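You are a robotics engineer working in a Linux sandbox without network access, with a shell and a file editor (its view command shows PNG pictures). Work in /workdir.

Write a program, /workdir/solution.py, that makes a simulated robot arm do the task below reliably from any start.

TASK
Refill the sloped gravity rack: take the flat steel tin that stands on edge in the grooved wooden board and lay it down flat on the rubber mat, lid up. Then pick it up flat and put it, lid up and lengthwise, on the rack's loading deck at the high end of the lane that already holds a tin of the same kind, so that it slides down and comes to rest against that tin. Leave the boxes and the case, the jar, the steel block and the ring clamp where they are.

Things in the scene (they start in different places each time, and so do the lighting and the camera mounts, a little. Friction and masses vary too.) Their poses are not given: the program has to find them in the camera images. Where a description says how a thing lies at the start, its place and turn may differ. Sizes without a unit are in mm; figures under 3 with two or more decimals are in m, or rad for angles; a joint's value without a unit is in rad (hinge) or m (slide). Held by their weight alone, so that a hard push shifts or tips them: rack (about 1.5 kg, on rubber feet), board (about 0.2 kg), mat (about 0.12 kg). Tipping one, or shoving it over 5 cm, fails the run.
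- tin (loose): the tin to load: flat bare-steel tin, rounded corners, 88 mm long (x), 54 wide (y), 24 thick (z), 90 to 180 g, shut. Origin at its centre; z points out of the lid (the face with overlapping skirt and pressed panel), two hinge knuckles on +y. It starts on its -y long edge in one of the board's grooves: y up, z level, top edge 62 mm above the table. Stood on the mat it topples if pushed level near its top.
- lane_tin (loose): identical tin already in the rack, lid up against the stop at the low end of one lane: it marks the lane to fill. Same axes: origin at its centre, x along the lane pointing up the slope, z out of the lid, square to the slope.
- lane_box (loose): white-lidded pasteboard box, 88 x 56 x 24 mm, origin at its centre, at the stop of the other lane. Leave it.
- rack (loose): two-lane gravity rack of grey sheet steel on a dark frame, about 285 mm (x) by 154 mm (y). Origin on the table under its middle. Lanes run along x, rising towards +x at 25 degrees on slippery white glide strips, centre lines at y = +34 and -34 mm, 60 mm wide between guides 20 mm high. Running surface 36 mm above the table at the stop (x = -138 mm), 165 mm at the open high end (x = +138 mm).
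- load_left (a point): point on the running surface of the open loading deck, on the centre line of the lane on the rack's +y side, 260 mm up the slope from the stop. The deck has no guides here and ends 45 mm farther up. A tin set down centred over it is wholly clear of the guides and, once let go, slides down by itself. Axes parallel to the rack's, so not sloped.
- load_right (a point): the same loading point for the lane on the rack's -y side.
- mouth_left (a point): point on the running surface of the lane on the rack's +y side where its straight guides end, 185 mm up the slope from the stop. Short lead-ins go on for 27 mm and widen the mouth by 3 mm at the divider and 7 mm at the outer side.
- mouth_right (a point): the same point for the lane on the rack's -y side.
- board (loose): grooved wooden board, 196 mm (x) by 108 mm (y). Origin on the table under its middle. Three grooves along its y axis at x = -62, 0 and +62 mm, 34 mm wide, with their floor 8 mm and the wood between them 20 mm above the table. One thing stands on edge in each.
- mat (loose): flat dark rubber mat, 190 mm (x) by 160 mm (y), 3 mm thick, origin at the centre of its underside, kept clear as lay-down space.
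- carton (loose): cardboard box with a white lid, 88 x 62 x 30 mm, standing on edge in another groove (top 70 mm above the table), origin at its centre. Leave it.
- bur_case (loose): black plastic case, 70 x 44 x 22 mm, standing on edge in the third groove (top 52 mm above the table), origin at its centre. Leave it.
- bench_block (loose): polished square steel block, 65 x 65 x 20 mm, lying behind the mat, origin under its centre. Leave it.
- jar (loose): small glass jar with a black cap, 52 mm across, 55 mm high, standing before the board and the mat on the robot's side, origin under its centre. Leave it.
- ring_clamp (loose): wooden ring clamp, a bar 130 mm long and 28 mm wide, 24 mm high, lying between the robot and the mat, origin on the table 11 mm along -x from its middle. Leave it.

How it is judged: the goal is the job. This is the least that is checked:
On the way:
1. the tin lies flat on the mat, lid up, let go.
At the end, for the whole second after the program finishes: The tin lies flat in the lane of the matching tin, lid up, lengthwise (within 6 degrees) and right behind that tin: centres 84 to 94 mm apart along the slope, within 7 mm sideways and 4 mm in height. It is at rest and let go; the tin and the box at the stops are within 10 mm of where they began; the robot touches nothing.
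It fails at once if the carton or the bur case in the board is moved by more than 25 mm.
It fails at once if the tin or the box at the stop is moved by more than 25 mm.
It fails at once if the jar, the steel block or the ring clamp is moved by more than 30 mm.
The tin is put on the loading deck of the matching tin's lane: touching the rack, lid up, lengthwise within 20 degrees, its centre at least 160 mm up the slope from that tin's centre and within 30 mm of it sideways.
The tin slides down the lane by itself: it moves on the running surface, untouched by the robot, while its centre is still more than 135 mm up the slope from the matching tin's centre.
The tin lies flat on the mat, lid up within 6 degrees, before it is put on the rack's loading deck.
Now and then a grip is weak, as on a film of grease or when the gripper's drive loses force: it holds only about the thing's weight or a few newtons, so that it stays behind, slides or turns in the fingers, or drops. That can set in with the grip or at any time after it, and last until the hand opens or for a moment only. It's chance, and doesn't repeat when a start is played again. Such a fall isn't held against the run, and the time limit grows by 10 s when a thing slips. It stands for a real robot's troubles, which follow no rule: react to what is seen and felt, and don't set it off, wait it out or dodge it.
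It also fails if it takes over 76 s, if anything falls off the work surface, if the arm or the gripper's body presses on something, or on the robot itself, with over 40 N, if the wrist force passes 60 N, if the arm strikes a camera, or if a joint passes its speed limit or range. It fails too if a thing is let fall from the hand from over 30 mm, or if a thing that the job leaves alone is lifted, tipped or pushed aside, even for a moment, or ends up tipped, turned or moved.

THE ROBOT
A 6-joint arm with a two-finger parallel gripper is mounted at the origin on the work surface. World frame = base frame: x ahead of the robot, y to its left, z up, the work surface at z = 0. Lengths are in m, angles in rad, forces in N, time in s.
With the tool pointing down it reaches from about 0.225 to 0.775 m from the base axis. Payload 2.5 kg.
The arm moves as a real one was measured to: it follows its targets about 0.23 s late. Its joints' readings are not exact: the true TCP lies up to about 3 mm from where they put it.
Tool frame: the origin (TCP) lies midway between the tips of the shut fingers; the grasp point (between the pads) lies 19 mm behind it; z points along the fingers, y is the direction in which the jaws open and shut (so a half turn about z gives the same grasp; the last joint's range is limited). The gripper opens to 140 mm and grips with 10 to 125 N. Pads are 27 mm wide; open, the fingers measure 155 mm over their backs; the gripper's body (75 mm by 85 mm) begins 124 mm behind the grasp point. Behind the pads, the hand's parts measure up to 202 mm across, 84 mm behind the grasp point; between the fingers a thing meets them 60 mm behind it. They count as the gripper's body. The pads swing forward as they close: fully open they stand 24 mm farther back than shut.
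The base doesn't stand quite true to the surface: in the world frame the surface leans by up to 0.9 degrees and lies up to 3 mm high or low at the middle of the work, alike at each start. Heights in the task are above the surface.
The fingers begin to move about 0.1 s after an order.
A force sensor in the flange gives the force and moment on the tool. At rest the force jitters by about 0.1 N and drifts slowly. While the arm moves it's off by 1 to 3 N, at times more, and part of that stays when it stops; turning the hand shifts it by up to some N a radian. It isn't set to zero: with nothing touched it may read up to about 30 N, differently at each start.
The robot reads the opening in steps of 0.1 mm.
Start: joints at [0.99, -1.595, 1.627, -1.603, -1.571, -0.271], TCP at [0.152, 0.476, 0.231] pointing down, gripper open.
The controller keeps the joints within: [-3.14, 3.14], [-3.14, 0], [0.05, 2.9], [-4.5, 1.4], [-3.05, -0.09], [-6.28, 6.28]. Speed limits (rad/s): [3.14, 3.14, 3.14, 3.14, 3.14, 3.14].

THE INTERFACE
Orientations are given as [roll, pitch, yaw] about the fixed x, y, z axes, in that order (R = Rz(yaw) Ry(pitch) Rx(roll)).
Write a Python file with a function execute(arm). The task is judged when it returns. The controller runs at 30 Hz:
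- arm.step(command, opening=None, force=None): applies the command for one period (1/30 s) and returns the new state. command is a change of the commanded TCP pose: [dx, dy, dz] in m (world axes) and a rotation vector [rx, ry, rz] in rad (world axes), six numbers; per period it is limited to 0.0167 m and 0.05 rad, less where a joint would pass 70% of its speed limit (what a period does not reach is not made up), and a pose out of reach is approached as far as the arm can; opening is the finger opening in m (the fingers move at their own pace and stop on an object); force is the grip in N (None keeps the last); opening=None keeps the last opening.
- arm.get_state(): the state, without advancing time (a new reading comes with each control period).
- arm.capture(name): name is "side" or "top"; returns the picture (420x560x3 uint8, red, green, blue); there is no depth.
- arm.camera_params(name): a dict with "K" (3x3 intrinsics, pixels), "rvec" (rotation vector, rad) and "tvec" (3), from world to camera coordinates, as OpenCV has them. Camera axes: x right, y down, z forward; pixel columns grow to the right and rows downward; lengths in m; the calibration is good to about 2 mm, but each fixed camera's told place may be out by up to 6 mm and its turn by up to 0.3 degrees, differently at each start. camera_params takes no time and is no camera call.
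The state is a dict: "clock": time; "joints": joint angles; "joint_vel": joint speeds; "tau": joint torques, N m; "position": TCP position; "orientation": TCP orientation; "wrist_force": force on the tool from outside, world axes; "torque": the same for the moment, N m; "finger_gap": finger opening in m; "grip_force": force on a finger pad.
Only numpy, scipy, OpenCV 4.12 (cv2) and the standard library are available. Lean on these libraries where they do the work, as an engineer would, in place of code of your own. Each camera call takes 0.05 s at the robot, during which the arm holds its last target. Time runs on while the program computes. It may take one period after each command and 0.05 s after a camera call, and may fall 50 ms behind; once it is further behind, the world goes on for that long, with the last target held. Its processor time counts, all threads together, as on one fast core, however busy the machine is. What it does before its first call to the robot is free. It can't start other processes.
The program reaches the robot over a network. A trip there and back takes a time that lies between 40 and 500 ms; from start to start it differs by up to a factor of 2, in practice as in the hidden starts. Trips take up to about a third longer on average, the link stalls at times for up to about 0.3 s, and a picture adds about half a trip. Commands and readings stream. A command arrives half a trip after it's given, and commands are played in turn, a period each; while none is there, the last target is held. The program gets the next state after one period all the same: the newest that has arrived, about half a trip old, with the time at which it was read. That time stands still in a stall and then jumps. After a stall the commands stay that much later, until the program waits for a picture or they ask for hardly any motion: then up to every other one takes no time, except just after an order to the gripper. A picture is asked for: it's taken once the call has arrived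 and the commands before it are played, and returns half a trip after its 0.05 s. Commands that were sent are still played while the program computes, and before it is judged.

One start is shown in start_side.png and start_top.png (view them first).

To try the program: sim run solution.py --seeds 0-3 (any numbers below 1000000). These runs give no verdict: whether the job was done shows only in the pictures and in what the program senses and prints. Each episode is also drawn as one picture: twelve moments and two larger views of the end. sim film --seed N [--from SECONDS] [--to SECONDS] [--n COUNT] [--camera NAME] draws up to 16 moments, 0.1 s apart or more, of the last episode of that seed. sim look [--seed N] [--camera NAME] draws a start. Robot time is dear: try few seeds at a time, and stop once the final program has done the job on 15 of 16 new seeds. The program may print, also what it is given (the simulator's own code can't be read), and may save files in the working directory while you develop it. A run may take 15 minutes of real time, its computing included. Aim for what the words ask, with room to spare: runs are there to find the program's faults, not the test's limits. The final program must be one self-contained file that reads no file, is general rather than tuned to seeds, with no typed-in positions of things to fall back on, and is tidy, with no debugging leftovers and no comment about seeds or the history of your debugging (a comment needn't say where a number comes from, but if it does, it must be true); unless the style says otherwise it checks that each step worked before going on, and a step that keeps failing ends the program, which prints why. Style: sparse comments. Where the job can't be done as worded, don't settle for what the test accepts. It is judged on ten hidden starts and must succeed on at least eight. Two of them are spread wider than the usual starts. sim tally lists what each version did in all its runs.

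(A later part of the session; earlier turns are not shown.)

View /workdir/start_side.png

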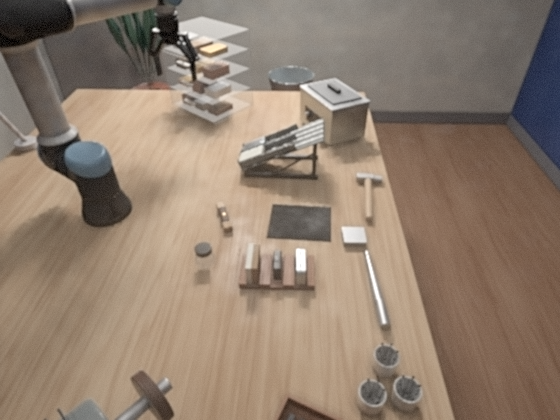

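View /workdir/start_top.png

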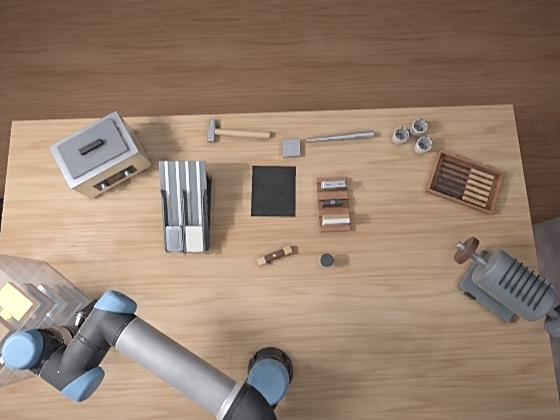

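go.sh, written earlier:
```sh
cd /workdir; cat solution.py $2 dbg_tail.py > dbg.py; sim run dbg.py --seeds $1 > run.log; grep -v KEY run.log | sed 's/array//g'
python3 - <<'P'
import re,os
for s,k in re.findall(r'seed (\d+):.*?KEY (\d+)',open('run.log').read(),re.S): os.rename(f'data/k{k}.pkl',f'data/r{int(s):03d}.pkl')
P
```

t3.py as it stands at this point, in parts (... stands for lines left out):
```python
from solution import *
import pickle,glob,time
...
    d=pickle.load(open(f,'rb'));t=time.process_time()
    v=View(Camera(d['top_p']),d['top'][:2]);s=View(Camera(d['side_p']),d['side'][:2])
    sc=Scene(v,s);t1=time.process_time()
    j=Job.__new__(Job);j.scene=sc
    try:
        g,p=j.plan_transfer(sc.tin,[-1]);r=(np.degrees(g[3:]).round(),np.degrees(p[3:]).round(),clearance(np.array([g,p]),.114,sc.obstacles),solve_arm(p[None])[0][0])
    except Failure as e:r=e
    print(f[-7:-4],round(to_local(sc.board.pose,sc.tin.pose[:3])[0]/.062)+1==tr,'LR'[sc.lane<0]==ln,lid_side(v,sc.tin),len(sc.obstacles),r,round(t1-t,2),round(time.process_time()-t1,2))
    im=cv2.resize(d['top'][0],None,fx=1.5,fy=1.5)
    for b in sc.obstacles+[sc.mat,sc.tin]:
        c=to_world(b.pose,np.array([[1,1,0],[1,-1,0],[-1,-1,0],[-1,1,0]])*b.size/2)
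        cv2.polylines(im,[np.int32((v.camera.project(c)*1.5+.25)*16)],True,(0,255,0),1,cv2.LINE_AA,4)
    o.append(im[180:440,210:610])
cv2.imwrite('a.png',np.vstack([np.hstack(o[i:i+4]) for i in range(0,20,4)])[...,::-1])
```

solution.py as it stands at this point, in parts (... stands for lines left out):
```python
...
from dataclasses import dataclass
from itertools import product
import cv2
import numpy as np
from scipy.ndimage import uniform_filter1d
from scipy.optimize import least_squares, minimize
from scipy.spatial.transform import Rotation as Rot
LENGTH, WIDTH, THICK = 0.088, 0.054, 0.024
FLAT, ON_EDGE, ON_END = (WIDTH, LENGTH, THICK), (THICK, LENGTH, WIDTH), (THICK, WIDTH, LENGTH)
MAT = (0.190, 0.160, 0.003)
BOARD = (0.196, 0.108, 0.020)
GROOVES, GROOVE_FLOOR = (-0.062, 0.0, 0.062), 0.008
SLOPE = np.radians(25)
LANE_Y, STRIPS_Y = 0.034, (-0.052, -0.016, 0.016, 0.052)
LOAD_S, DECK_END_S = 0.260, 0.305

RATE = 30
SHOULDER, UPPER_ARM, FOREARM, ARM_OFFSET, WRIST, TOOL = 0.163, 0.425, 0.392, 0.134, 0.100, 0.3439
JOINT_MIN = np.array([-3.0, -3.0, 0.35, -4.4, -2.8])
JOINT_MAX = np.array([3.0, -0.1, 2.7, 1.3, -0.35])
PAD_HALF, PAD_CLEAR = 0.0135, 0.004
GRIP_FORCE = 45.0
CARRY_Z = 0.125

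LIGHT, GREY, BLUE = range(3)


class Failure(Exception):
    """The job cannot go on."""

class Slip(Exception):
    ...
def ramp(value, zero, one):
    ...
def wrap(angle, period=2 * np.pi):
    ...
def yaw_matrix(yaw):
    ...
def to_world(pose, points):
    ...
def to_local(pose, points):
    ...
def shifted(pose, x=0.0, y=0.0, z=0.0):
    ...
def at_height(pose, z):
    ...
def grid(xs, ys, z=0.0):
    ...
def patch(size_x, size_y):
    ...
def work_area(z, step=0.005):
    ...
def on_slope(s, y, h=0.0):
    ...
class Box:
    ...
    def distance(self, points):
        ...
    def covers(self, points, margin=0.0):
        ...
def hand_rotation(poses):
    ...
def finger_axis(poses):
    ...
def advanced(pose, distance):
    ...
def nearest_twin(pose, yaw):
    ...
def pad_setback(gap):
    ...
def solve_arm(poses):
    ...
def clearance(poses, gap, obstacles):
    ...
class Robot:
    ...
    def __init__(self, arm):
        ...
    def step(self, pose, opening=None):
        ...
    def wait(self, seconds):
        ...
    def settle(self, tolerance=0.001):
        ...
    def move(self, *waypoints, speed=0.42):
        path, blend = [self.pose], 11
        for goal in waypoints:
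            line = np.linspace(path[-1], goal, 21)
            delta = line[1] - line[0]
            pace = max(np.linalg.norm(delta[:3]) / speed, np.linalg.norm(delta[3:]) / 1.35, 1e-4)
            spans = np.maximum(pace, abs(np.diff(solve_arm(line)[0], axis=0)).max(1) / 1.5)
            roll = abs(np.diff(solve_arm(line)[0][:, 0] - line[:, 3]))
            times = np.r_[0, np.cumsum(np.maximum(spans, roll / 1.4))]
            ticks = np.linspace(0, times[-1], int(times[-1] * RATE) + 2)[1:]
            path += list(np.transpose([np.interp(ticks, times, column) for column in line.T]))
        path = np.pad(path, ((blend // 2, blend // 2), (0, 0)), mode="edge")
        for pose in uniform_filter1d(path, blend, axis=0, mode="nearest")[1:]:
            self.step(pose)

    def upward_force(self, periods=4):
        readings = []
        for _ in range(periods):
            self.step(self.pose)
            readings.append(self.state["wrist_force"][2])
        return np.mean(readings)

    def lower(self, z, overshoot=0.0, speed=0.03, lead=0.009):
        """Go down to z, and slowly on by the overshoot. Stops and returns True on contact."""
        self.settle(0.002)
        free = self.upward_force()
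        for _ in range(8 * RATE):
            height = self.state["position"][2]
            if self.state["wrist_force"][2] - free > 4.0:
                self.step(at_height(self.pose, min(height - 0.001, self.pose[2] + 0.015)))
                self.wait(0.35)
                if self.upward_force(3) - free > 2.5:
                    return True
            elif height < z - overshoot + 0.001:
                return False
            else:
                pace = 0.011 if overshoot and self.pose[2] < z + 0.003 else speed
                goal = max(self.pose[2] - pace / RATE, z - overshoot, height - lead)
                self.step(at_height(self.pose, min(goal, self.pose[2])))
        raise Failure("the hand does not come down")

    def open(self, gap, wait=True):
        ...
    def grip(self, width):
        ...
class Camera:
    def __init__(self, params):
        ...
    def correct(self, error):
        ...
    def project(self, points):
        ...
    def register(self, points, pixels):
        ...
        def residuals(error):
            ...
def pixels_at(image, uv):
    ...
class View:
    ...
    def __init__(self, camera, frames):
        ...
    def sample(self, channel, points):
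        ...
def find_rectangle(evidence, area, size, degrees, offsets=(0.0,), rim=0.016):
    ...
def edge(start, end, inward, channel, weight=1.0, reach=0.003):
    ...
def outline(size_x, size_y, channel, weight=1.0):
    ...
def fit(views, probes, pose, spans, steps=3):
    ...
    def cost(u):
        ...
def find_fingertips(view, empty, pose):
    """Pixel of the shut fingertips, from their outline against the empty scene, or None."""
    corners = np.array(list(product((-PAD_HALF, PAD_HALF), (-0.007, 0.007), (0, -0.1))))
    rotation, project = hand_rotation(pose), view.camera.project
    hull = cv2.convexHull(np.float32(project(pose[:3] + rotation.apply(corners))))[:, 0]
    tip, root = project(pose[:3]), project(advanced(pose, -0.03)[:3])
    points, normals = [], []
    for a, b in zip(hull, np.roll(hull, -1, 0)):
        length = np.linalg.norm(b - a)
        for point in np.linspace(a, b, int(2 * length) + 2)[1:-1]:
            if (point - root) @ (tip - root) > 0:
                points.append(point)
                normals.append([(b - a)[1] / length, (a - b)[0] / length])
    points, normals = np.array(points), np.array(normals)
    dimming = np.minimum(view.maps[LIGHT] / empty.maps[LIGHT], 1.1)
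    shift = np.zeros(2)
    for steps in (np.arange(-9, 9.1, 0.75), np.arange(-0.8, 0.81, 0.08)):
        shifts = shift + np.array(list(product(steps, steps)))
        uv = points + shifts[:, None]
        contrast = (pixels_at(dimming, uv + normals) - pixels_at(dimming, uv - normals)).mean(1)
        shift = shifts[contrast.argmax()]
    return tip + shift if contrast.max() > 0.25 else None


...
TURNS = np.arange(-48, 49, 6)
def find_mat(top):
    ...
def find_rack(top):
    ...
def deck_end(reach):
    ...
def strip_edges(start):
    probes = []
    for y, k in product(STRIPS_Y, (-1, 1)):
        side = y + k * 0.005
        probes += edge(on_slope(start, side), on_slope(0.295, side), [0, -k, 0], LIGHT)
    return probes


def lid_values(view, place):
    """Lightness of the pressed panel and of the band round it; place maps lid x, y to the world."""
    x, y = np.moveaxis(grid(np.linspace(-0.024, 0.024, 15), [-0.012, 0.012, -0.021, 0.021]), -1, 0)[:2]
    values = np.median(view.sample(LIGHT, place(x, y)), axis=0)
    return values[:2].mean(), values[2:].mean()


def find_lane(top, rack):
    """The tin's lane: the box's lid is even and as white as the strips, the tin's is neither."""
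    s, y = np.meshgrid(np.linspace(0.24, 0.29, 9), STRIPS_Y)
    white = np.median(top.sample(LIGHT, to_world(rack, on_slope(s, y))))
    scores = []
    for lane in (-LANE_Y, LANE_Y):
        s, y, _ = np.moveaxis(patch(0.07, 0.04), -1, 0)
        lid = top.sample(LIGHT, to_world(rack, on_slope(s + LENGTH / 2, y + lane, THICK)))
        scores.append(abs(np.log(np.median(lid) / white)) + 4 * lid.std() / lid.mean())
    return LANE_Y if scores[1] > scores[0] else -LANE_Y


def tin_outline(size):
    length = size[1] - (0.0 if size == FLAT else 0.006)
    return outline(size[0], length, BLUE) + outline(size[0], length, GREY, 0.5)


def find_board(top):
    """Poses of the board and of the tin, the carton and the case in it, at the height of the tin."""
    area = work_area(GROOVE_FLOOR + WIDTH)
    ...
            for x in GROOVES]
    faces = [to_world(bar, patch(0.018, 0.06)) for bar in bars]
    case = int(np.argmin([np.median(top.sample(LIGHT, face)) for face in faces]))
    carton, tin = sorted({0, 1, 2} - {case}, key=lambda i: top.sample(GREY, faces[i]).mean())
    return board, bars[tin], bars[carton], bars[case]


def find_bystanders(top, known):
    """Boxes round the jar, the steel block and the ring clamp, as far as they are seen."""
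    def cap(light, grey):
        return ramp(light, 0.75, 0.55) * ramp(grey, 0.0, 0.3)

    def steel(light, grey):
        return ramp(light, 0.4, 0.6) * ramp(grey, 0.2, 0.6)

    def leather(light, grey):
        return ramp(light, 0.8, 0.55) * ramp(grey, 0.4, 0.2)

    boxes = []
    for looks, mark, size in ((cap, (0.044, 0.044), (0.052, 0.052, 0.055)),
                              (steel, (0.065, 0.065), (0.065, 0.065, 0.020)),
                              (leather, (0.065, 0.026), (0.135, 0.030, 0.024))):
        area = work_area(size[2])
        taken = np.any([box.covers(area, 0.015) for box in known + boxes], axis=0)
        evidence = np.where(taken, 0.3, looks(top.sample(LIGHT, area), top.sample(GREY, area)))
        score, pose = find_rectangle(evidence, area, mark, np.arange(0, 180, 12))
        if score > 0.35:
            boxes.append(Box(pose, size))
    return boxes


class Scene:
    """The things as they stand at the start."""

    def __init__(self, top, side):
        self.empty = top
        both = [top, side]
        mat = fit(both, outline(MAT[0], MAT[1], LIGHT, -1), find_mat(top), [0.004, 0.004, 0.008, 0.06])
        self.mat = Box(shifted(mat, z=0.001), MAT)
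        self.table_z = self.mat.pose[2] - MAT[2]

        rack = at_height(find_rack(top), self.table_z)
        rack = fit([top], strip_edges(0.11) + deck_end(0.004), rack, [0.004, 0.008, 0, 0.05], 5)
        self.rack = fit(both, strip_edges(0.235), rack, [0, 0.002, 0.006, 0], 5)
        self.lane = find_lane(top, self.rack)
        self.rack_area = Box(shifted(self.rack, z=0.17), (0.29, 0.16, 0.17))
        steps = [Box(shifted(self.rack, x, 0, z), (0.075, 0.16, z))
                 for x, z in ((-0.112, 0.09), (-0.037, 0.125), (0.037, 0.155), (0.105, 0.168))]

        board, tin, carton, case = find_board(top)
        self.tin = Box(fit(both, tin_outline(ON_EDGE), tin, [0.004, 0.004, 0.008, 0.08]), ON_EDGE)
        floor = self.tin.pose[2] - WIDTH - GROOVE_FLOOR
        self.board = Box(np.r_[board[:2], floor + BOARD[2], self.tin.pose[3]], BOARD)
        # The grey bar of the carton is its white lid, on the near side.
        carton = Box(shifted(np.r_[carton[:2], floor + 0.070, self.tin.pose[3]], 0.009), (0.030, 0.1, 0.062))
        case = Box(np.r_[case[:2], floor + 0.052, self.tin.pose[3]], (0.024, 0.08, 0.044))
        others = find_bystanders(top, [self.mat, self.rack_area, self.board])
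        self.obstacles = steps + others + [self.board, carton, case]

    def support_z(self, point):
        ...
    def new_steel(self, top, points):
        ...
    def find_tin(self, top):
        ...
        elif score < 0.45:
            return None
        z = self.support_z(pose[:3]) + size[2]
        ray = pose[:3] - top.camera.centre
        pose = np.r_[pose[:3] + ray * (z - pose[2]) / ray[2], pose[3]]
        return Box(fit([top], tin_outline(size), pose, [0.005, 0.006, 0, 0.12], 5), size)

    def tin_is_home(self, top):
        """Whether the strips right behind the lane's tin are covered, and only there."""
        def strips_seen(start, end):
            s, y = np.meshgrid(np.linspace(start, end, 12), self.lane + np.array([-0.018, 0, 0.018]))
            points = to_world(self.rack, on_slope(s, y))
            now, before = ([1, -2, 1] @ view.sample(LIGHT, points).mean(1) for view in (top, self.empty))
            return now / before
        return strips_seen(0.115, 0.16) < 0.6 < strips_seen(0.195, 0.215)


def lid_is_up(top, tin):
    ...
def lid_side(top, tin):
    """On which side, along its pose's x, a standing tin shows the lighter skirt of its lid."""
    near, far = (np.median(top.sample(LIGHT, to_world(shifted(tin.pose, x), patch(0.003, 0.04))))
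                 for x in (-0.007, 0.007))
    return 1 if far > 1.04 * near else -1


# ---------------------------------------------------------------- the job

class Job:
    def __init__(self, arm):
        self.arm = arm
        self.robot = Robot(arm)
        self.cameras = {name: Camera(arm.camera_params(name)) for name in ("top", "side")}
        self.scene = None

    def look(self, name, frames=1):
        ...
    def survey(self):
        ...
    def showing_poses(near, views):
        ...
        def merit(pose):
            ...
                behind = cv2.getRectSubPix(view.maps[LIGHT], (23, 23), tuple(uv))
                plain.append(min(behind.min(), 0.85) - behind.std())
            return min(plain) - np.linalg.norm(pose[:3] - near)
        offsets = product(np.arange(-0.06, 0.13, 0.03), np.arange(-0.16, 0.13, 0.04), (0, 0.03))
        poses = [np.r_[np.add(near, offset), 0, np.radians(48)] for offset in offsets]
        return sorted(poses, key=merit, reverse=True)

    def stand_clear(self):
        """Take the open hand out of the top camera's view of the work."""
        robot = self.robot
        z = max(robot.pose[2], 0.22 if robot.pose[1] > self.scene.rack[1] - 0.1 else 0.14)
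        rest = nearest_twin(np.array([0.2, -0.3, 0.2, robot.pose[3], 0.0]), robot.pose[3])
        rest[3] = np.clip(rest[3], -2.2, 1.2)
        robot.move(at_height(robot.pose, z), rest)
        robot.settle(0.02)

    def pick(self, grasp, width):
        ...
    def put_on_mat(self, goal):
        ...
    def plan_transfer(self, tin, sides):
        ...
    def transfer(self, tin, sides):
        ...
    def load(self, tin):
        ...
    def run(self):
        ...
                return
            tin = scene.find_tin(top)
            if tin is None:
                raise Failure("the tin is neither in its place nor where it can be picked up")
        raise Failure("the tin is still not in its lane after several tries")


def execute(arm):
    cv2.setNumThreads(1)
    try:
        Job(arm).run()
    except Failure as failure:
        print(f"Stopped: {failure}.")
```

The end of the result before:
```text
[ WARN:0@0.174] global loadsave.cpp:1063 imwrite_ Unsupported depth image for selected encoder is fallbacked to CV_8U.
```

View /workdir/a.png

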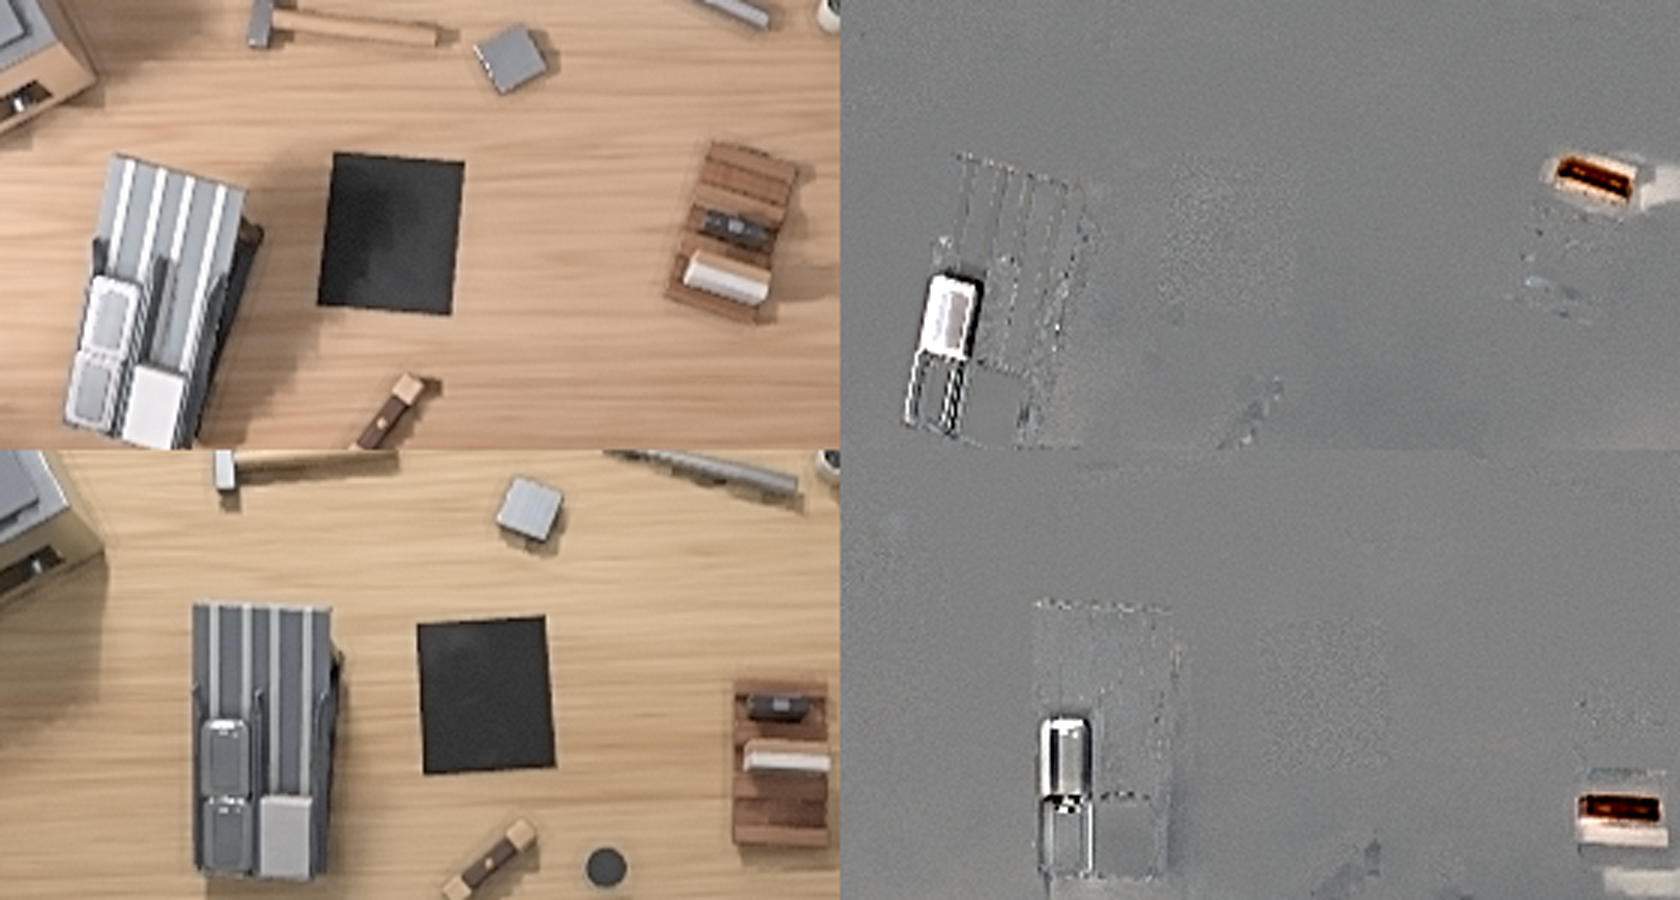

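```bash
cd /workdir; cat > p1.py <<'E'
s=open('solution.py').read()
def rep(a,b):
    global s
    assert s.count(a)==1,a
    s=s.replace(a,b)
def between(a,b,new):
    global s
    i=s.index(a);j=s.index(b,i);s=s[:i]+new+s[j:]
rep("speed=0.03, lead=0.009):","speed=0.015):")
rep("min(height - 0.001, self.pose[2] + 0.015)","height - 0.0003")
rep("pace = 0.011 if overshoot and self.pose[2] < z + 0.003 else speed","pace = 0.007 if overshoot and self.pose[2] < z + 0.002 else speed")
rep("height - lead)","height - 0.45 * speed)")
rep("range(8 * RATE)","range(10 * RATE)")
rep("""            spans = np.maximum(pace, abs(np.diff(solve_arm(line)[0], axis=0)).max(1) / 1.5)
            roll = abs(np.diff(solve_arm(line)[0][:, 0] - line[:, 3]))
            times = np.r_[0, np.cumsum(np.maximum(spans, roll / 1.4))]
""","""            joints = solve_arm(line)[0]
            turns = abs(np.diff(np.c_[joints, joints[:, 0] - line[:, 3]], axis=0)).max(1)
            times = np.r_[0, np.cumsum(np.maximum(pace, turns / 1.4))]
""")
between("def lid_values","def tin_outline",'''def find_lane(top, rack):
    """The tin's lane: the box's lid is even, warm in tone and nearly as white as the strips."""
    s, y = np.meshgrid(np.linspace(0.24, 0.29, 9), STRIPS_Y)
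    white = 0.88 * np.median(top.sample(LIGHT, to_world(rack, on_slope(s, y))))
    s, y, _ = patch(0.07, 0.04).T

    def like_tin(lane):
        lid = to_world(rack, on_slope(s + LENGTH / 2, y + lane, THICK))
        light, grey = top.sample(LIGHT, lid), top.sample(GREY, lid)
        return abs(np.log(np.median(light) / white)) + 5 * light.std() / light.mean() + 2 * grey.mean()

    return max((-LANE_Y, LANE_Y), key=like_tin)


''')
between("def find_bystanders","class Scene",'''def find_bystanders(top, mat, known):
    """Boxes round the jar, the steel block and the ring clamp, as far as they are seen."""
    def cap(light, grey):
        return ramp(light, 0.75, 0.55) * ramp(grey, 0.0, 0.3)

    def steel(light, grey):
        return ramp(light, 0.4, 0.6) * ramp(grey, 0.2, 0.6)

    def ridged(light, _):
        return ramp(cv2.morphologyEx(light, cv2.MORPH_GRADIENT, np.ones((3, 3))), 0.1, 0.45)

    boxes = []
    for looks, mark, size, side in ((cap, (0.044, 0.044), (0.052, 0.052, 0.055), -1),
                                    (steel, (0.065, 0.065), (0.065, 0.065, 0.020), 1),
                                    (ridged, (0.135, 0.036), (0.140, 0.038, 0.024), -1)):
        area = work_area(size[2])
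        evidence = looks(top.sample(LIGHT, area), top.sample(GREY, area))
        x, y, _ = np.moveaxis(area - mat.pose[:3], -1, 0)
        evidence[(side * x < -0.05) | (abs(y) > 0.45)] = 0
        for box in [mat] + known + boxes:
            evidence[box.covers(area, 0.02)] = 0
        score, pose = find_rectangle(evidence, area, mark, np.arange(0, 180, 12))
        if score > 0.35:
            boxes.append(Box(pose, size))
    return boxes


''')
rep("        self.rack_area = Box(shifted(self.rack, z=0.17), (0.29, 0.16, 0.17))\n","")
rep("find_bystanders(top, [self.mat, self.rack_area, self.board])","find_bystanders(top, self.mat, [self.board, Box(shifted(self.rack, 0.02, 0.02), (0.33, 0.2, 0))])")
between("    def tin_is_home","# ---------------------------------------------------------------- the job",'''    def lane_change(self, top, start, end):
        """How much the pattern across the lane has changed on a stretch of it, at lid height."""
        s, y = np.meshgrid(np.linspace(start, end, 12), self.lane + np.linspace(-0.022, 0.022, 15))
        points = to_world(self.rack, on_slope(s, y, THICK))
        return np.log(top.sample(LIGHT, points).mean(1) / self.empty.sample(LIGHT, points).mean(1)).std()

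    def tin_is_home(self, top):
        behind_tin, farther_up = self.lane_change(top, 0.098, 0.125), self.lane_change(top, 0.195, 0.215)
        return behind_tin > max(0.06, 1.5 * farther_up)


def panel_relief(view, tin):
    """Unevenness across the upper face of a flat tin: the lid has a panel, the bottom is plain."""
    across = np.linspace(-0.021, 0.021, 29)
    profile = np.log(view.sample(LIGHT, to_world(tin.pose, grid(across, across))).mean(1))
    return (profile - np.polyval(np.polyfit(across, profile, 1), across)).std()


def lid_side(top, tin, expected_yaw):
    """On which side, along its pose's x, a standing tin has its lid, whose skirt looks lighter."""
    minus, plus = (np.median(top.sample(LIGHT, to_world(shifted(tin.pose, x), patch(0.003, 0.04))))
                   for x in (-0.007, 0.007))
    return 1 if np.log(plus / minus) + 0.08 * np.cos(expected_yaw - tin.pose[3]) > 0 else -1


''')
between("    def stand_clear","def execute",'''    def route(self, goal, gap, lowest):
        """Waypoints up from the hand's pose and across to above the goal, clear of everything."""
        here = self.robot.pose
        for z in lowest + np.arange(0, 0.2, 0.025):
            start, end = at_height(here, max(z, here[2])), at_height(goal, max(z, goal[2]))
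            if clearance(np.linspace(start, end, 25), gap, self.scene.obstacles).min() > 0.02:
                return start, end
        raise Failure("there is no free way for the hand")

    def stand_clear(self):
        """Take the hand out of the cameras' view of the work."""
        robot = self.robot
        rest = np.array([0.17, -0.32, 0.2, np.clip(robot.pose[3], -2.2, 1.2), 0.0])
        robot.move(*self.route(rest, robot.state["finger_gap"], CARRY_Z))
        robot.settle(0.02)

    def pick(self, grasp, width):
        robot = self.robot
        robot.open(width + SPARE, wait=False)
        robot.move(*self.route(grasp, width + SPARE, CARRY_Z + 0.02), shifted(grasp, z=0.028))
        if robot.lower(grasp[2], speed=0.022):
            raise Slip("the fingers met something on the way down")
        robot.grip(width)
        robot.move(shifted(grasp, z=0.02), speed=0.1)

    def set_down(self, goal, surface):
        robot = self.robot
        if not robot.lower(goal[2], overshoot=0.014):
            raise Failure(f"the {surface} was not felt under the tin")
        robot.open(robot.held + SPARE)

    def plan_transfer(self, tin, sides):
        """A grasp and a pose on the mat that roll one of the given x sides of the tin to the top.

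        Side 0 leaves the tin as it lies.
        """
        obstacles, mat = self.scene.obstacles, self.scene.mat.pose
        depth, width, height = tin.size
        if sides == [0]:
            options = [(0.0, 0.0, width), (np.pi / 2, 0.0, depth)]
        else:
            options = product([np.pi * (side > 0) for side in sides], LEANS, [width])
        spots = to_world(mat, grid([-0.03, 0, 0.03], [-0.015, 0, 0.015])).reshape(-1, 3)
        plans = []
        for facing, lean, span in options:
            yaw, gap = wrap(tin.pose[3] + facing), span + SPARE
            # The pads reach past the tin's centre only as far as keeps their corners off the ground.
            up = max(PAD_CLEAR + PAD_HALF * np.sin(lean) - height / 2, -0.010)
            back = max(PAD_CLEAR + PAD_HALF * np.cos(lean) - depth / 2, -0.010) if lean else 0.0
            if self.scene.board.covers(tin.pose[:3]):
                up = max(up, 0.002)
            grasp = advanced(shifted(np.r_[tin.pose[:3], yaw, lean], -back, 0, up - height / 2),
                             pad_setback(span))
            end = [up, 0, depth / 2 + back, 0, lean - np.pi / 2] if lean else [0, 0, height / 2 + up, 0, 0]
            end = advanced(np.array(end), pad_setback(span))
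            goals = np.array([shifted(np.r_[spot, yaw + turn, end[4]], *end[:3])
                              for turn in np.radians(np.arange(-180, 181, 15)) for spot in spots])
            room, grasp_room = clearance(goals, gap, obstacles), clearance(grasp[None], gap, obstacles)[0]
            merit = (np.minimum(room, 0.025) + 3 * min(grasp_room, 0.012)
                     + 0.02 * np.minimum(solve_arm(goals)[0][:, 2], 0.9)
                     - 0.08 * np.linalg.norm(goals[:, :2] - mat[:2], axis=1)
                     - 0.004 * abs(goals[:, 3] - yaw) - 0.01 * abs(lean - np.pi / 4))
            for i in np.argsort(-merit)[:40]:
                way = np.linspace(at_height(grasp, CARRY_Z), at_height(goals[i], CARRY_Z + 0.025), 12)
                if min(room[i], grasp_room) > 0 and clearance(way, span, obstacles).min() > 0.02:
                    plans.append((merit[i], grasp, goals[i], span))
                    break
        if not plans:
            raise Failure("there is no room to take the tin to the mat")
        return max(plans, key=lambda plan: plan[0])[1:]

    def transfer(self, tin, sides):
        grasp, goal, span = self.plan_transfer(tin, sides)
        twin = nearest_twin(grasp, (grasp[3] - goal[3]) / 3)
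        self.pick(twin, span)
        end = nearest_twin(goal, goal[3] + twin[3] - grasp[3])
        self.robot.move(*self.route(end, span, CARRY_Z), shifted(end, z=0.026))
        self.lid_yaw = goal[3] + np.pi
        self.set_down(end, "mat")

    def load(self, tin):
        rack, lane, tip_height = self.scene.rack, self.scene.lane, 0.005
        tips = np.r_[tin.pose[:2], tin.pose[2] - THICK + tip_height, tin.pose[3] + np.pi / 2, 0.0]
        grasp = nearest_twin(advanced(tips, pad_setback(WIDTH)), rack[3])
        # The lead-ins are wider at the outer side.
        spot = to_world(rack, on_slope(LOAD_S, lane + np.copysign(0.001, lane), tip_height))
        goal = advanced(np.r_[spot, rack[3], SLOPE], pad_setback(WIDTH))
        self.pick(grasp, WIDTH)
        above = shifted(goal, z=0.06)
        self.robot.move(np.r_[grasp[:2], above[2:]], above, shifted(goal, z=0.036))
        self.set_down(goal, "deck")
        self.robot.wait(0.3)

    def lid_is_up(self, top, tin):
        return max(panel_relief(top, tin), panel_relief(self.look("side", 2), tin)) > 0.03

    def run(self):
        self.survey()
        scene = self.scene
        top, tin = scene.empty, scene.tin
        for _ in range(7):
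            try:
                if tin.size != FLAT:
                    self.transfer(tin, [lid_side(top, tin, self.lid_yaw)])
                elif not self.lid_is_up(top, tin):
                    self.transfer(tin, [-1, 1])
                elif not scene.mat.covers(tin.pose[:3], -0.04):
                    self.transfer(tin, [0])
                else:
                    self.load(tin)
            except Slip as slip:
                print(f"Looking again: {slip}.")
                self.robot.open(min(self.robot.state["finger_gap"] + 0.02, LENGTH + SPARE))
            self.stand_clear()
            top = self.look("top", 2)
            if scene.tin_is_home(top):
                print("Done: the tin rests against the one in its lane.")
                return
            tin = scene.find_tin(top)
            if tin is None:
                raise Failure("the tin is neither in its place nor where it can be picked up")
        raise Failure("the tin is still not in its lane after several tries")


''')
rep("        self.scene = None\n","        self.scene = None\n        self.lid_yaw = np.pi  # Where the lid of a standing tin is expected to face.\n")
rep("CARRY_Z = 0.125\n","SPARE = 0.026\nLEANS = np.radians([28, 34, 40, 45, 52, 60])\nCARRY_Z = 0.125\n")
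open('solution.py','w').write(s)
E
python3 p1.py
sed -i "s/^trace(None,'lid_values'.*/trace(None,'panel_relief',lambda a,r:round(r,3))\ntrace(Scene,'lane_change',lambda a,r:round(r,3))/" dbg_tail.py
cat > flip.py <<'E'

_ls=lid_side;_n=[0]
def lid_side(*a):
    _n[0]+=1
    return -_ls(*a) if _n[0]==1 else _ls(*a)
E
sed -i 's/g,p=j.plan/g,p,_=j.plan/; s/lid_side(v,sc.tin)/lid_side(v,sc.tin,sc.tin.pose[3]+np.pi\/2)/' t3.py; python3 t3.py | sed s/array//g | cut -c1-80; bash go.sh 6-7 flip.py
```

View /workdir/a.png

```text
000 True True -1 10 (([-20.,  45.]), ([-20., -45.]), ([0.014, 0.077]), ([-0.215,
001 True True -1 10 (([-2., 45.]), ([ -2., -45.]), ([0.014, 0.071]), ([-0.242, -
002 True True -1 10 (([-18.,  45.]), ([-18., -45.]), ([0.015, 0.052]), ([-0.544,
003 True True -1 10 (([ 4., 52.]), ([  4., -38.]), ([0.014, 0.049]), ([-0.237, -
004 True True -1 10 (([10., 45.]), ([ 55., -45.]), ([0.014, 0.03 ]), ([-0.035, -
005 True True -1 10 (([23., 28.]), ([  8., -62.]), ([0.009, 0.053]), ([-0.107, -
006 True True -1 10 (([12., 45.]), ([ -3., -45.]), ([0.014, 0.033]), ([-0.151, -
007 True True -1 10 (([-12.,  45.]), ([-72., -45.]), ([0.015, 0.052]), ([-0.588,
008 True True -1 10 (([11., 28.]), ([ 56., -62.]), ([0.008, 0.025]), ([ 0.118, -
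009 True True -1 10 (([26., 28.]), ([ 26., -62.]), ([0.008, 0.074]), ([ 0.009, -
010 True True -1 10 (([-3., 45.]), ([ -3., -45.]), ([0.015, 0.055]), ([-0.302, -
011 True True -1 10 (([ 6., 45.]), ([  6., -45.]), ([0.015, 0.074]), ([-0.267, -
012 True True -1 10 (([-9., 45.]), ([-54., -45.]), ([0.014, 0.042]), ([-0.335, -
013 True True -1 10 (([ 2., 28.]), ([ 32., -62.]), ([0.007, 0.027]), ([-0.065, -
014 True True -1 10 (([ 8., 45.]), ([  8., -45.]), ([0.015, 0.095]), ([-0.191, -
015 True True -1 10 (([ 7., 52.]), ([  7., -38.]), ([0.013, 0.045]), ([-0.168, -
016 True True -1 10 (([-3., 45.]), ([ 57., -45.]), ([0.014, 0.047]), ([-0.033, -
017 True True -1 10 (([ 2., 45.]), ([ 47., -45.]), ([0.015, 0.04 ]), ([-0.06 , -
018 True True -1 10 (([ 6., 45.]), ([  6., -45.]), ([0.015, 0.04 ]), ([-0.148, -
019 True True -1 10 (([17., 45.]), ([ 17., -45.]), ([0.014, 0.085]), ([-0.09 , -
seed 6: ran (18.8 s, 0.45 s of it while the program computed)
  peaks (forces smoothed over 0.04 s; joint_speed as a share of its limit): {'wrist_N': 30.61, 'joint_speed': 0.44}
  printed:
      3.3 find_fingertips (([0.5629, 0.2342, 0.24  ]), ([0.75, 1.9 ]))
      3.5 find_fingertips (([0.5629, 0.2342, 0.24  ]), ([-0.08, -0.51]))
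      5.9 find_fingertips (([ 0.535, -0.3  ,  0.17 ]), ([ 0.  , -0.59]))
      6.1 find_fingertips (([ 0.535, -0.3  ,  0.17 ]), ([-0.08, -0.99]))
      6.4 __init__ mat [ 0.5496  0.0445 -0.0008  0.0675] rack [ 0.4711  0.2509  0.0007 -0.1354] lane 0.034 tin [ 0.5082 -0.2203  0.0543  0.1906] n 10
      6.4 lid_side 1
      6.5 plan_transfer (([ 0.5056, -0.2208,  0.0234, -2.951 ,  0.6981]), ([ 0.5535,  0.0453,  0.0085, -2.951 , -0.8727]), 0.088)
     10.6 lower (False, 0.9)
     11.1 grip (0.085956, 48)
     16.9 lower (True, 5.1)
    Stopped: there is no free way for the hand.
seed 7: ran (35.08 s, 1.06 s of it while the program computed)
  peaks (forces smoothed over 0.04 s; joint_speed as a share of its limit): {'wrist_N': 26.48, 'joint_speed': 0.44}
  printed:
      3.0 find_fingertips (([0.587 , 0.2817, 0.24  ]), ([0.43, 1.66]))
      3.2 find_fingertips (([0.587 , 0.2817, 0.24  ]), ([-2.41, -0.59]))
      6.0 find_fingertips (([ 0.67, -0.41,  0.17]), ([-0.16, -0.67]))
      6.1 find_fingertips (([ 0.67, -0.41,  0.17]), ([-0.16, -0.32]))
      6.4 __init__ mat [ 0.6622 -0.0953 -0.0022 -0.046 ] rack [ 0.5581  0.1846  0.0008 -0.2059] lane -0.034 tin [ 0.4795 -0.3165  0.0562 -0.2135] n 10
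      6.4 lid_side 1
      6.5 plan_transfer (([ 0.4798, -0.3166,  0.0244,  2.9281,  0.4887]), ([ 0.6357, -0.1063,  0.01  ,  3.7135, -1.0821]), 0.088)
     10.4 lower (False, 0.8)
     10.9 grip (0.085956, 48)
     16.6 lower (True, 5.7)
     19.5 lane_change 0.02
     19.5 lane_change 0.007
     19.7 find_tin Box(pose=([ 0.6331, -0.1081,  0.0218,  0.5721]), size=(0.054, 0.088, 0.024))
     19.7 panel_relief 0.02
     20.1 panel_relief 0.001
     20.2 plan_transfer (([ 0.6201, -0.1165,  0.0058, -2.5695,  0.7854]), ([ 0.6655, -0.0932,  0.0093, -2.5695, -0.7854]), 0.088)
     24.7 lower (False, 0.8)
     25.2 grip (0.086072, 49)
     30.5 lower (True, 6.8)
     33.4 lane_change 0.019
     33.4 lane_change 0.008
     33.5 find_tin Box(pose=([ 0.6629, -0.0943,  0.0518,  0.5714]), size=(0.024, 0.088, 0.054))
     33.5 lid_side 1
     33.7 plan_transfer (([ 0.6606, -0.0958,  0.0088, -2.5702,  0.6981]), ([ 0.6749, -0.1017,  0.0071, -2.5702, -0.8727]), 0.088)
    Stopped: there is no free way for the hand.
seed 6 drawn, picture: /workdir/pics/film_27_6.png
seed 7 drawn, picture: /workdir/pics/film_27_7.png
2 run
```

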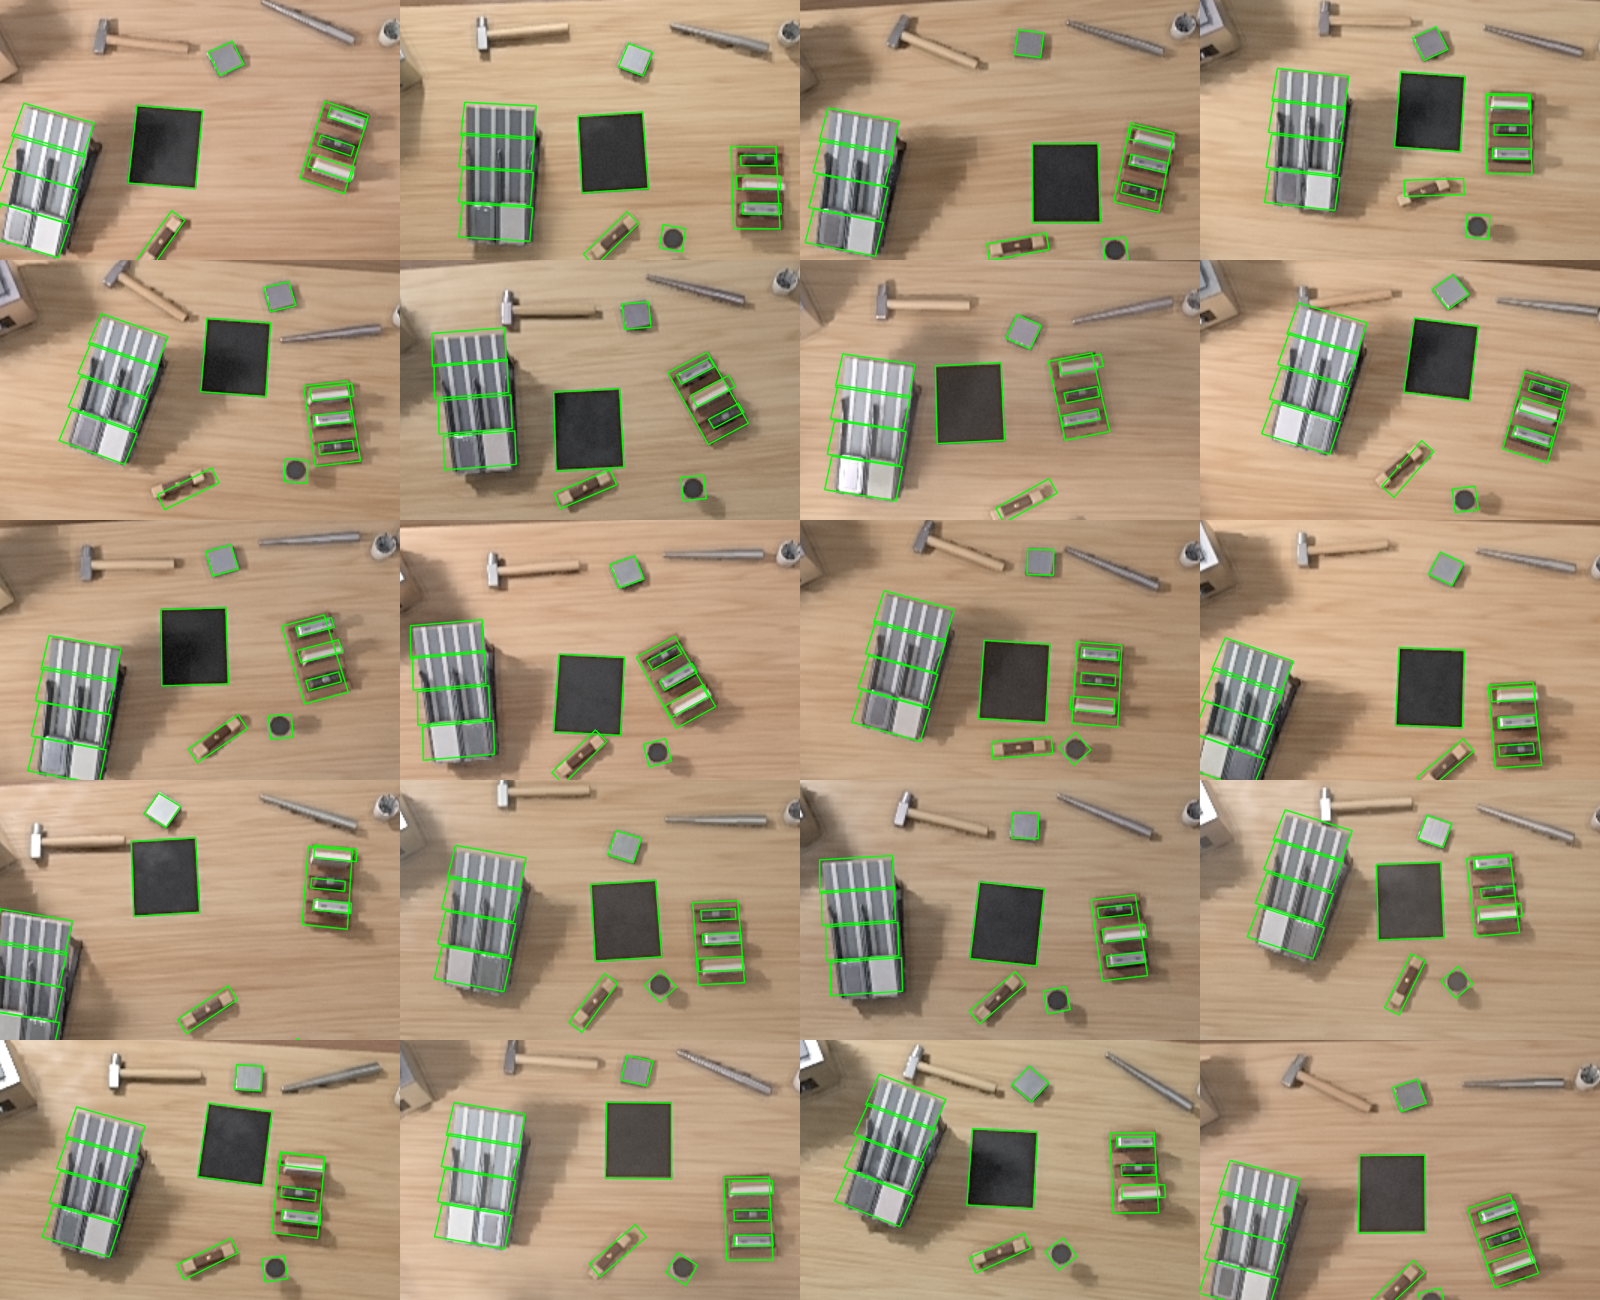

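```bash
cd /workdir; head -8 p1.py > ph.py; cp ph.py p2.py; cat >> p2.py <<'E'
rep("""    corners = np.array(list(product((-PAD_HALF, PAD_HALF), (-0.007, 0.007), (0, -0.1))))
""","""    # In the pictures the dark tips end about 3 mm short of the TCP.
    corners = np.array(list(product((-PAD_HALF, PAD_HALF), (-0.007, 0.007), (-0.003, -0.1))))
""")
between("        here = self.robot.pose\n        for z in lowest","    def stand_clear",'''        here = self.robot.pose
        for z, bulge in product(lowest + np.arange(0, 0.2, 0.025), (None, 0.0, 0.1, -0.1)):
            way = [at_height(here, max(z, here[2])), at_height(goal, max(z, goal[2]))]
            if bulge is not None:
                upright = np.mean(way, axis=0) * [1, 1, 1, 1, 0]
                upright[:2] *= 1 + bulge / np.linalg.norm(upright[:2])
                way.insert(1, upright)
            poses = np.vstack([np.linspace(a, b, 20) for a, b in zip(way, way[1:])])
            if clearance(poses, gap, self.scene.obstacles).min() > 0.02:
                return way
        raise Failure("there is no free way for the hand")

''')
rep("def route(self, goal, gap, lowest)","def route(self, goal, gap)")
rep("product(lowest + ","product(CARRY_Z + ")
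rep('robot.state["finger_gap"], CARRY_Z)','robot.state["finger_gap"])')
rep("width + SPARE, CARRY_Z + 0.02)","width + SPARE)")
rep("(end, span, CARRY_Z)","(end, span)")
rep("at_height(goals[i], CARRY_Z + 0.025), 12)","at_height(goals[i], CARRY_Z), 20)")
rep("clearance(way, span, obstacles).min() > 0.02","clearance(way, gap, obstacles).min() > 0.025")
open('solution.py','w').write(s)
E
python3 p2.py; cat > t5.py <<'E'
from solution import *
import collections
rng=np.random.default_rng(0);U=rng.uniform
class Fake(Robot):
    def __init__(s): s.pose=np.array([.55,-.3,.17,0,.84]);s.held=None;s.state={'finger_gap':.114};s.P=[s.pose]
    def step(s,p,o=None): s.pose=p;s.P.append(p)
    def settle(s,*a):pass
    def lower(s,z,overshoot=0,speed=0): s.move(at_height(s.pose,z));return overshoot>0
    def open(s,g,wait=1): s.state['finger_gap']=g
    def grip(s,w): s.held=w
C=collections.Counter();M=[]
for it in range(300):
    sc=Scene.__new__(Scene)
    while 1:
        rack=np.r_[U(.35,.62),U(.16,.38),0,U(-.4,.2)];mat=np.r_[U(.41,.69),U(-.2,.08),.003,U(-.15,.15)];b=np.r_[U(.37,.64),U(-.41,-.18),.02,U(-.5,.55)]
        if rack[1]-mat[1]>.2 and mat[1]-b[1]>.17:break
    sc.rack=rack;sc.mat=Box(mat,MAT);sc.board=Box(b,BOARD);g=rng.permutation(GROOVES);sc.lane=rng.choice([-.034,.034])
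    sc.obstacles=[Box(shifted(rack,x,0,z),(.075,.16,z)) for x,z in((-0.112,0.09),(-0.037,0.125),(0.037,0.155),(0.105,0.168))]+[sc.board,Box(shifted(b,g[1]+U(-.002,.002),0,.05),(.03,.1,.062)),Box(shifted(b,g[2],0,.032),(.024,.08,.044)),Box(np.r_[min(mat[0],b[0])-.15,(mat[1]+b[1])/2,.055,0],(.052,.052,.055))]
    j=Job.__new__(Job);j.scene=sc;j.robot=Fake();st='first'
    try:
        j.transfer(Box(shifted(b,g[0]+U(-.003,.003),0,.042),ON_EDGE),[-1]);p=j.robot.pose;st='clear';j.stand_clear()
        if it%2:
            size=[FLAT,ON_EDGE,ON_END][it//2%3];st='recover%d'%(it//2%3)
            j.transfer(Box(np.r_[mat[:2]+U(-.04,.04,2),.003+size[2],U(-1.6,1.6)],size),[-1,1] if size==FLAT else [rng.choice([-1,1])]);p=j.robot.pose;j.stand_clear()
        st='load';n=len(j.robot.P);j.load(Box(np.r_[p[:2],.027,p[3]],FLAT));P=np.array(j.robot.P[n:]);P=P[np.linalg.norm(P[:,:2]-P[-1,:2],axis=1)>.01];c=clearance(P,.07,sc.obstacles).min();st='end';j.stand_clear();C['ok']+=1
        P=np.array(j.robot.P);q=solve_arm(P)[0];d=np.diff(P,axis=0)
        M.append([np.linalg.norm(d[:,:3],axis=1).max(),np.linalg.norm(d[:,3:],axis=1).max(),abs(np.diff(q,axis=0)).max()*30,abs(q[:,0]-P[:,3]).max(),-c,-q[:,2].min()])
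    except Failure as e: C[st+str(e)]+=1;print(st,e,mat.round(2),b.round(2),g)
print(C,np.max(M,0),np.sort(np.array(M)[:,4])[-6:])
E
python3 t5.py; bash go.sh 2-5
```

```text
recover1 there is no free way for the hand [ 0.41 -0.08  0.    0.08] [ 0.54 -0.34  0.02  0.25] [ 0.062  0.    -0.062]
recover2 there is no room to take the tin to the mat [ 0.66 -0.15  0.   -0.11] [ 0.4  -0.39  0.02  0.06] [-0.062  0.062  0.   ]
first there is no room to take the tin to the mat [ 0.51 -0.07  0.    0.03] [ 0.38 -0.33  0.02 -0.5 ] [-0.062  0.     0.062]
first there is no room to take the tin to the mat [ 0.43 -0.03  0.   -0.11] [ 0.38 -0.22  0.02 -0.08] [-0.062  0.062  0.   ]
recover0 there is no free way for the hand [ 0.46 -0.02  0.   -0.09] [ 0.48 -0.24  0.02  0.02] [ 0.062 -0.062  0.   ]
recover2 there is no free way for the hand [ 0.47 -0.05  0.   -0.02] [ 0.47 -0.32  0.02 -0.07] [-0.062  0.     0.062]
first there is no room to take the tin to the mat [ 0.53  0.06  0.   -0.12] [ 0.47 -0.2   0.02 -0.2 ] [-0.062  0.     0.062]
first there is no room to take the tin to the mat [ 0.55 -0.02  0.   -0.15] [ 0.41 -0.22  0.02 -0.44] [-0.062  0.062  0.   ]
first there is no room to take the tin to the mat [ 0.66 -0.01  0.   -0.13] [ 0.4  -0.19  0.02 -0.43] [ 0.     0.062 -0.062]
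recover1 there is no room to take the tin to the mat [0.46 0.02 0.   0.11] [ 0.6  -0.29  0.02 -0.2 ] [ 0.062 -0.062  0.   ]
recover1 there is no room to take the tin to the mat [ 0.49 -0.06  0.   -0.07] [ 0.47 -0.41  0.02 -0.07] [ 0.062 -0.062  0.   ]
recover2 there is no room to take the tin to the mat [ 0.41 -0.02  0.    0.11] [ 0.49 -0.26  0.02  0.24] [ 0.     0.062 -0.062]
first there is no room to take the tin to the mat [0.59 0.05 0.   0.11] [ 0.4  -0.24  0.02  0.04] [-0.062  0.     0.062]
Counter({'ok': 287, 'firstthere is no room to take the tin to the mat': 6, 'recover2there is no room to take the tin to the mat': 2, 'recover1there is no room to take the tin to the mat': 2, 'recover1there is no free way for the hand': 1, 'recover0there is no free way for the hand': 1, 'recover2there is no free way for the hand': 1}) [ 0.01399971  0.04499985  1.45515033  2.66126119  0.00595213 -0.50302716] [-0.00196026  0.00245405  0.00354701  0.00480569  0.00558183  0.00595213]
seed 2: ran (35.97 s, 0.61 s of it while the program computed)
  peaks (forces smoothed over 0.04 s; joint_speed as a share of its limit): {'wrist_N': 17.68, 'joint_speed': 0.44}
  printed:
      3.1 find_fingertips (([0.5898, 0.2358, 0.27  ]), ([-0.24, -2.01]))
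      3.3 find_fingertips (([0.5898, 0.2358, 0.27  ]), ([ 0.91, -0.43]))
      5.9 find_fingertips (([ 0.58 , -0.405,  0.17 ]), ([-0.32, -0.08]))
      6.0 find_fingertips (([ 0.58 , -0.405,  0.17 ]), ([ 1.15, -0.08]))
      6.3 __init__ mat [ 0.4372 -0.1769  0.0008 -0.0747] rack [ 0.4583  0.3027  0.0024 -0.262 ] lane 0.034 tin [ 0.4596 -0.3711  0.0564 -0.3008] n 10
      6.3 lid_side -1
      6.4 plan_transfer (([ 0.4634, -0.3723,  0.0259, -0.3008,  0.7854]), ([ 0.4339, -0.1758,  0.0088, -0.3008, -0.7854]), 0.088)
      9.6 lower (False, 0.8)
     10.0 grip (0.085956, 48)
     16.0 lower (True, -0.4)
     18.6 lane_change 0.022
     18.6 lane_change 0.023
     18.7 find_tin Box(pose=([ 0.4396, -0.1776,  0.0248, -0.2945]), size=(0.054, 0.088, 0.024))
     18.7 panel_relief 0.062
     19.2 panel_relief 0.015
     23.3 lower (False, 0.8)
     23.7 grip (0.051968, 45)
     31.0 lower (True, 0.7)
     34.6 lane_change 0.458
     34.6 lane_change 0.019
    Done: the tin rests against the one in its lane.
seed 3: ran (36.42 s, 0.68 s of it while the program computed)
  peaks (forces smoothed over 0.04 s; joint_speed as a share of its limit): {'wrist_N': 17.34, 'joint_speed': 0.44}
  printed:
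      3.1 find_fingertips (([0.5908, 0.2311, 0.24  ]), ([1.34, 0.4 ]))
      3.3 find_fingertips (([0.5908, 0.2311, 0.24  ]), ([0.99, 1.77]))
      5.4 find_fingertips (([ 0.68 , -0.185,  0.2  ]), ([ 0.16, -0.51]))
      5.6 find_fingertips (([ 0.68 , -0.185,  0.2  ]), ([-0.67, -0.32]))
      5.9 __init__ mat [ 0.6029 -0.0669 -0.0004  0.0007] rack [ 0.4934  0.2029  0.0008 -0.0425] lane 0.034 tin [ 0.5034 -0.2643  0.0556  0.0616] n 10
      5.9 lid_side -1
      6.0 plan_transfer (([ 0.5092, -0.264 ,  0.0258,  0.0616,  0.9076]), ([ 0.6001, -0.0671,  0.0057,  0.0616, -0.6632]), 0.088)
      9.3 lower (False, 1.0)
      9.8 grip (0.08584, 48)
     15.8 lower (True, 1.4)
     18.9 lane_change 0.011
     18.9 lane_change 0.011
     19.0 find_tin Box(pose=([ 0.6064, -0.0668,  0.0236,  0.0409]), size=(0.054, 0.088, 0.024))
     19.0 panel_relief 0.069
     19.4 panel_relief 0.0
     24.2 lower (False, 0.8)
     24.7 grip (0.051968, 47)
     31.6 lower (True, 0.3)
     35.0 lane_change 0.391
     35.0 lane_change 0.038
    Done: the tin rests against the one in its lane.
seed 4: ran (46.95 s, 0.66 s of it while the program computed)
  peaks (forces smoothed over 0.04 s; joint_speed as a share of its limit): {'wrist_N': 15.59, 'joint_speed': 0.44}
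  printed:
      3.2 find_fingertips (([0.5684, 0.2712, 0.24  ]), ([0.99, 1.69]))
      3.5 find_fingertips (([0.5684, 0.2712, 0.24  ]), ([-1.26,  0.16]))
      6.4 find_fingertips (([ 0.64, -0.41,  0.17]), ([-1.07,  0.91]))
      6.6 find_fingertips (([ 0.64, -0.41,  0.17]), ([-0.08,  1.26]))
      6.9 __init__ mat [ 0.6686 -0.0895  0.0002 -0.006 ] rack [ 0.5408  0.1817  0.0021 -0.2699] lane 0.034 tin [ 0.5195 -0.3244  0.0549  0.1584] n 10
      6.9 lid_side -1
      7.0 plan_transfer (([ 0.5234, -0.3238,  0.0244,  0.1584,  0.7854]), ([ 0.6665, -0.0923,  0.0082,  0.9438, -0.7854]), 0.088)
     10.3 lower (False, 0.8)
     10.8 grip (0.085956, 48)
     16.8 lower (True, 0.1)
     20.1 lane_change 0.008
     20.1 lane_change 0.011
     20.2 find_tin Box(pose=([ 0.6708, -0.0865,  0.0242,  0.9355]), size=(0.054, 0.088, 0.024))
     20.2 panel_relief 0.106
     20.6 panel_relief 0.003
     25.5 lower (False, 0.8)
     26.1 grip (0.051852, 47)
     42.0 lower (True, -9.7)
     45.5 lane_change 0.44
     45.5 lane_change 0.019
    Done: the tin rests against the one in its lane.
seed 5: ran (36.51 s, 0.67 s of it while the program computed)
  peaks (forces smoothed over 0.04 s; joint_speed as a share of its limit): {'wrist_N': 16.27, 'joint_speed': 0.47}
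  printed:
      3.2 find_fingertips (([0.6402, 0.2908, 0.27  ]), ([1.26, 0.43]))
      3.3 find_fingertips (([0.6402, 0.2908, 0.27  ]), ([-2.57,  1.34]))
      5.9 find_fingertips (([ 0.64, -0.28,  0.2 ]), ([-1.15,  0.75]))
      6.0 find_fingertips (([ 0.64, -0.28,  0.2 ]), ([ 2.09, -1.66]))
      6.3 __init__ mat [ 0.4787  0.0101  0.0062 -0.0291] rack [ 0.5411  0.2515  0.0046 -0.0025] lane 0.034 tin [ 0.5826 -0.2478  0.0676  0.4092] n 10
      6.3 lid_side -1
      6.4 plan_transfer (([ 0.5823, -0.248 ,  0.0357,  0.4092,  0.4887]), ([ 0.4739,  0.0094,  0.0184,  0.1474, -1.0821]), 0.088)
      9.7 lower (False, 0.8)
     10.2 grip (0.08537600000000001, 48)
     15.9 lower (True, 0.1)
     18.8 lane_change 0.011
     18.8 lane_change 0.006
     19.0 find_tin Box(pose=([0.4698, 0.0089, 0.0302, 0.1262]), size=(0.054, 0.088, 0.024))
     19.0 panel_relief 0.104
     19.4 panel_relief 0.094
     24.2 lower (False, 0.8)
     24.7 grip (0.051736, 45)
     31.4 lower (True, 1.3)
     35.1 lane_change 0.38
     35.1 lane_change 0.024
    Done: the tin rests against the one in its lane.
seed 2 drawn, picture: /workdir/pics/film_31_2.png
seed 3 drawn, picture: /workdir/pics/film_31_3.png
seed 4 drawn, picture: /workdir/pics/film_31_4.png
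seed 5 drawn, picture: /workdir/pics/film_31_5.png
4 run
```

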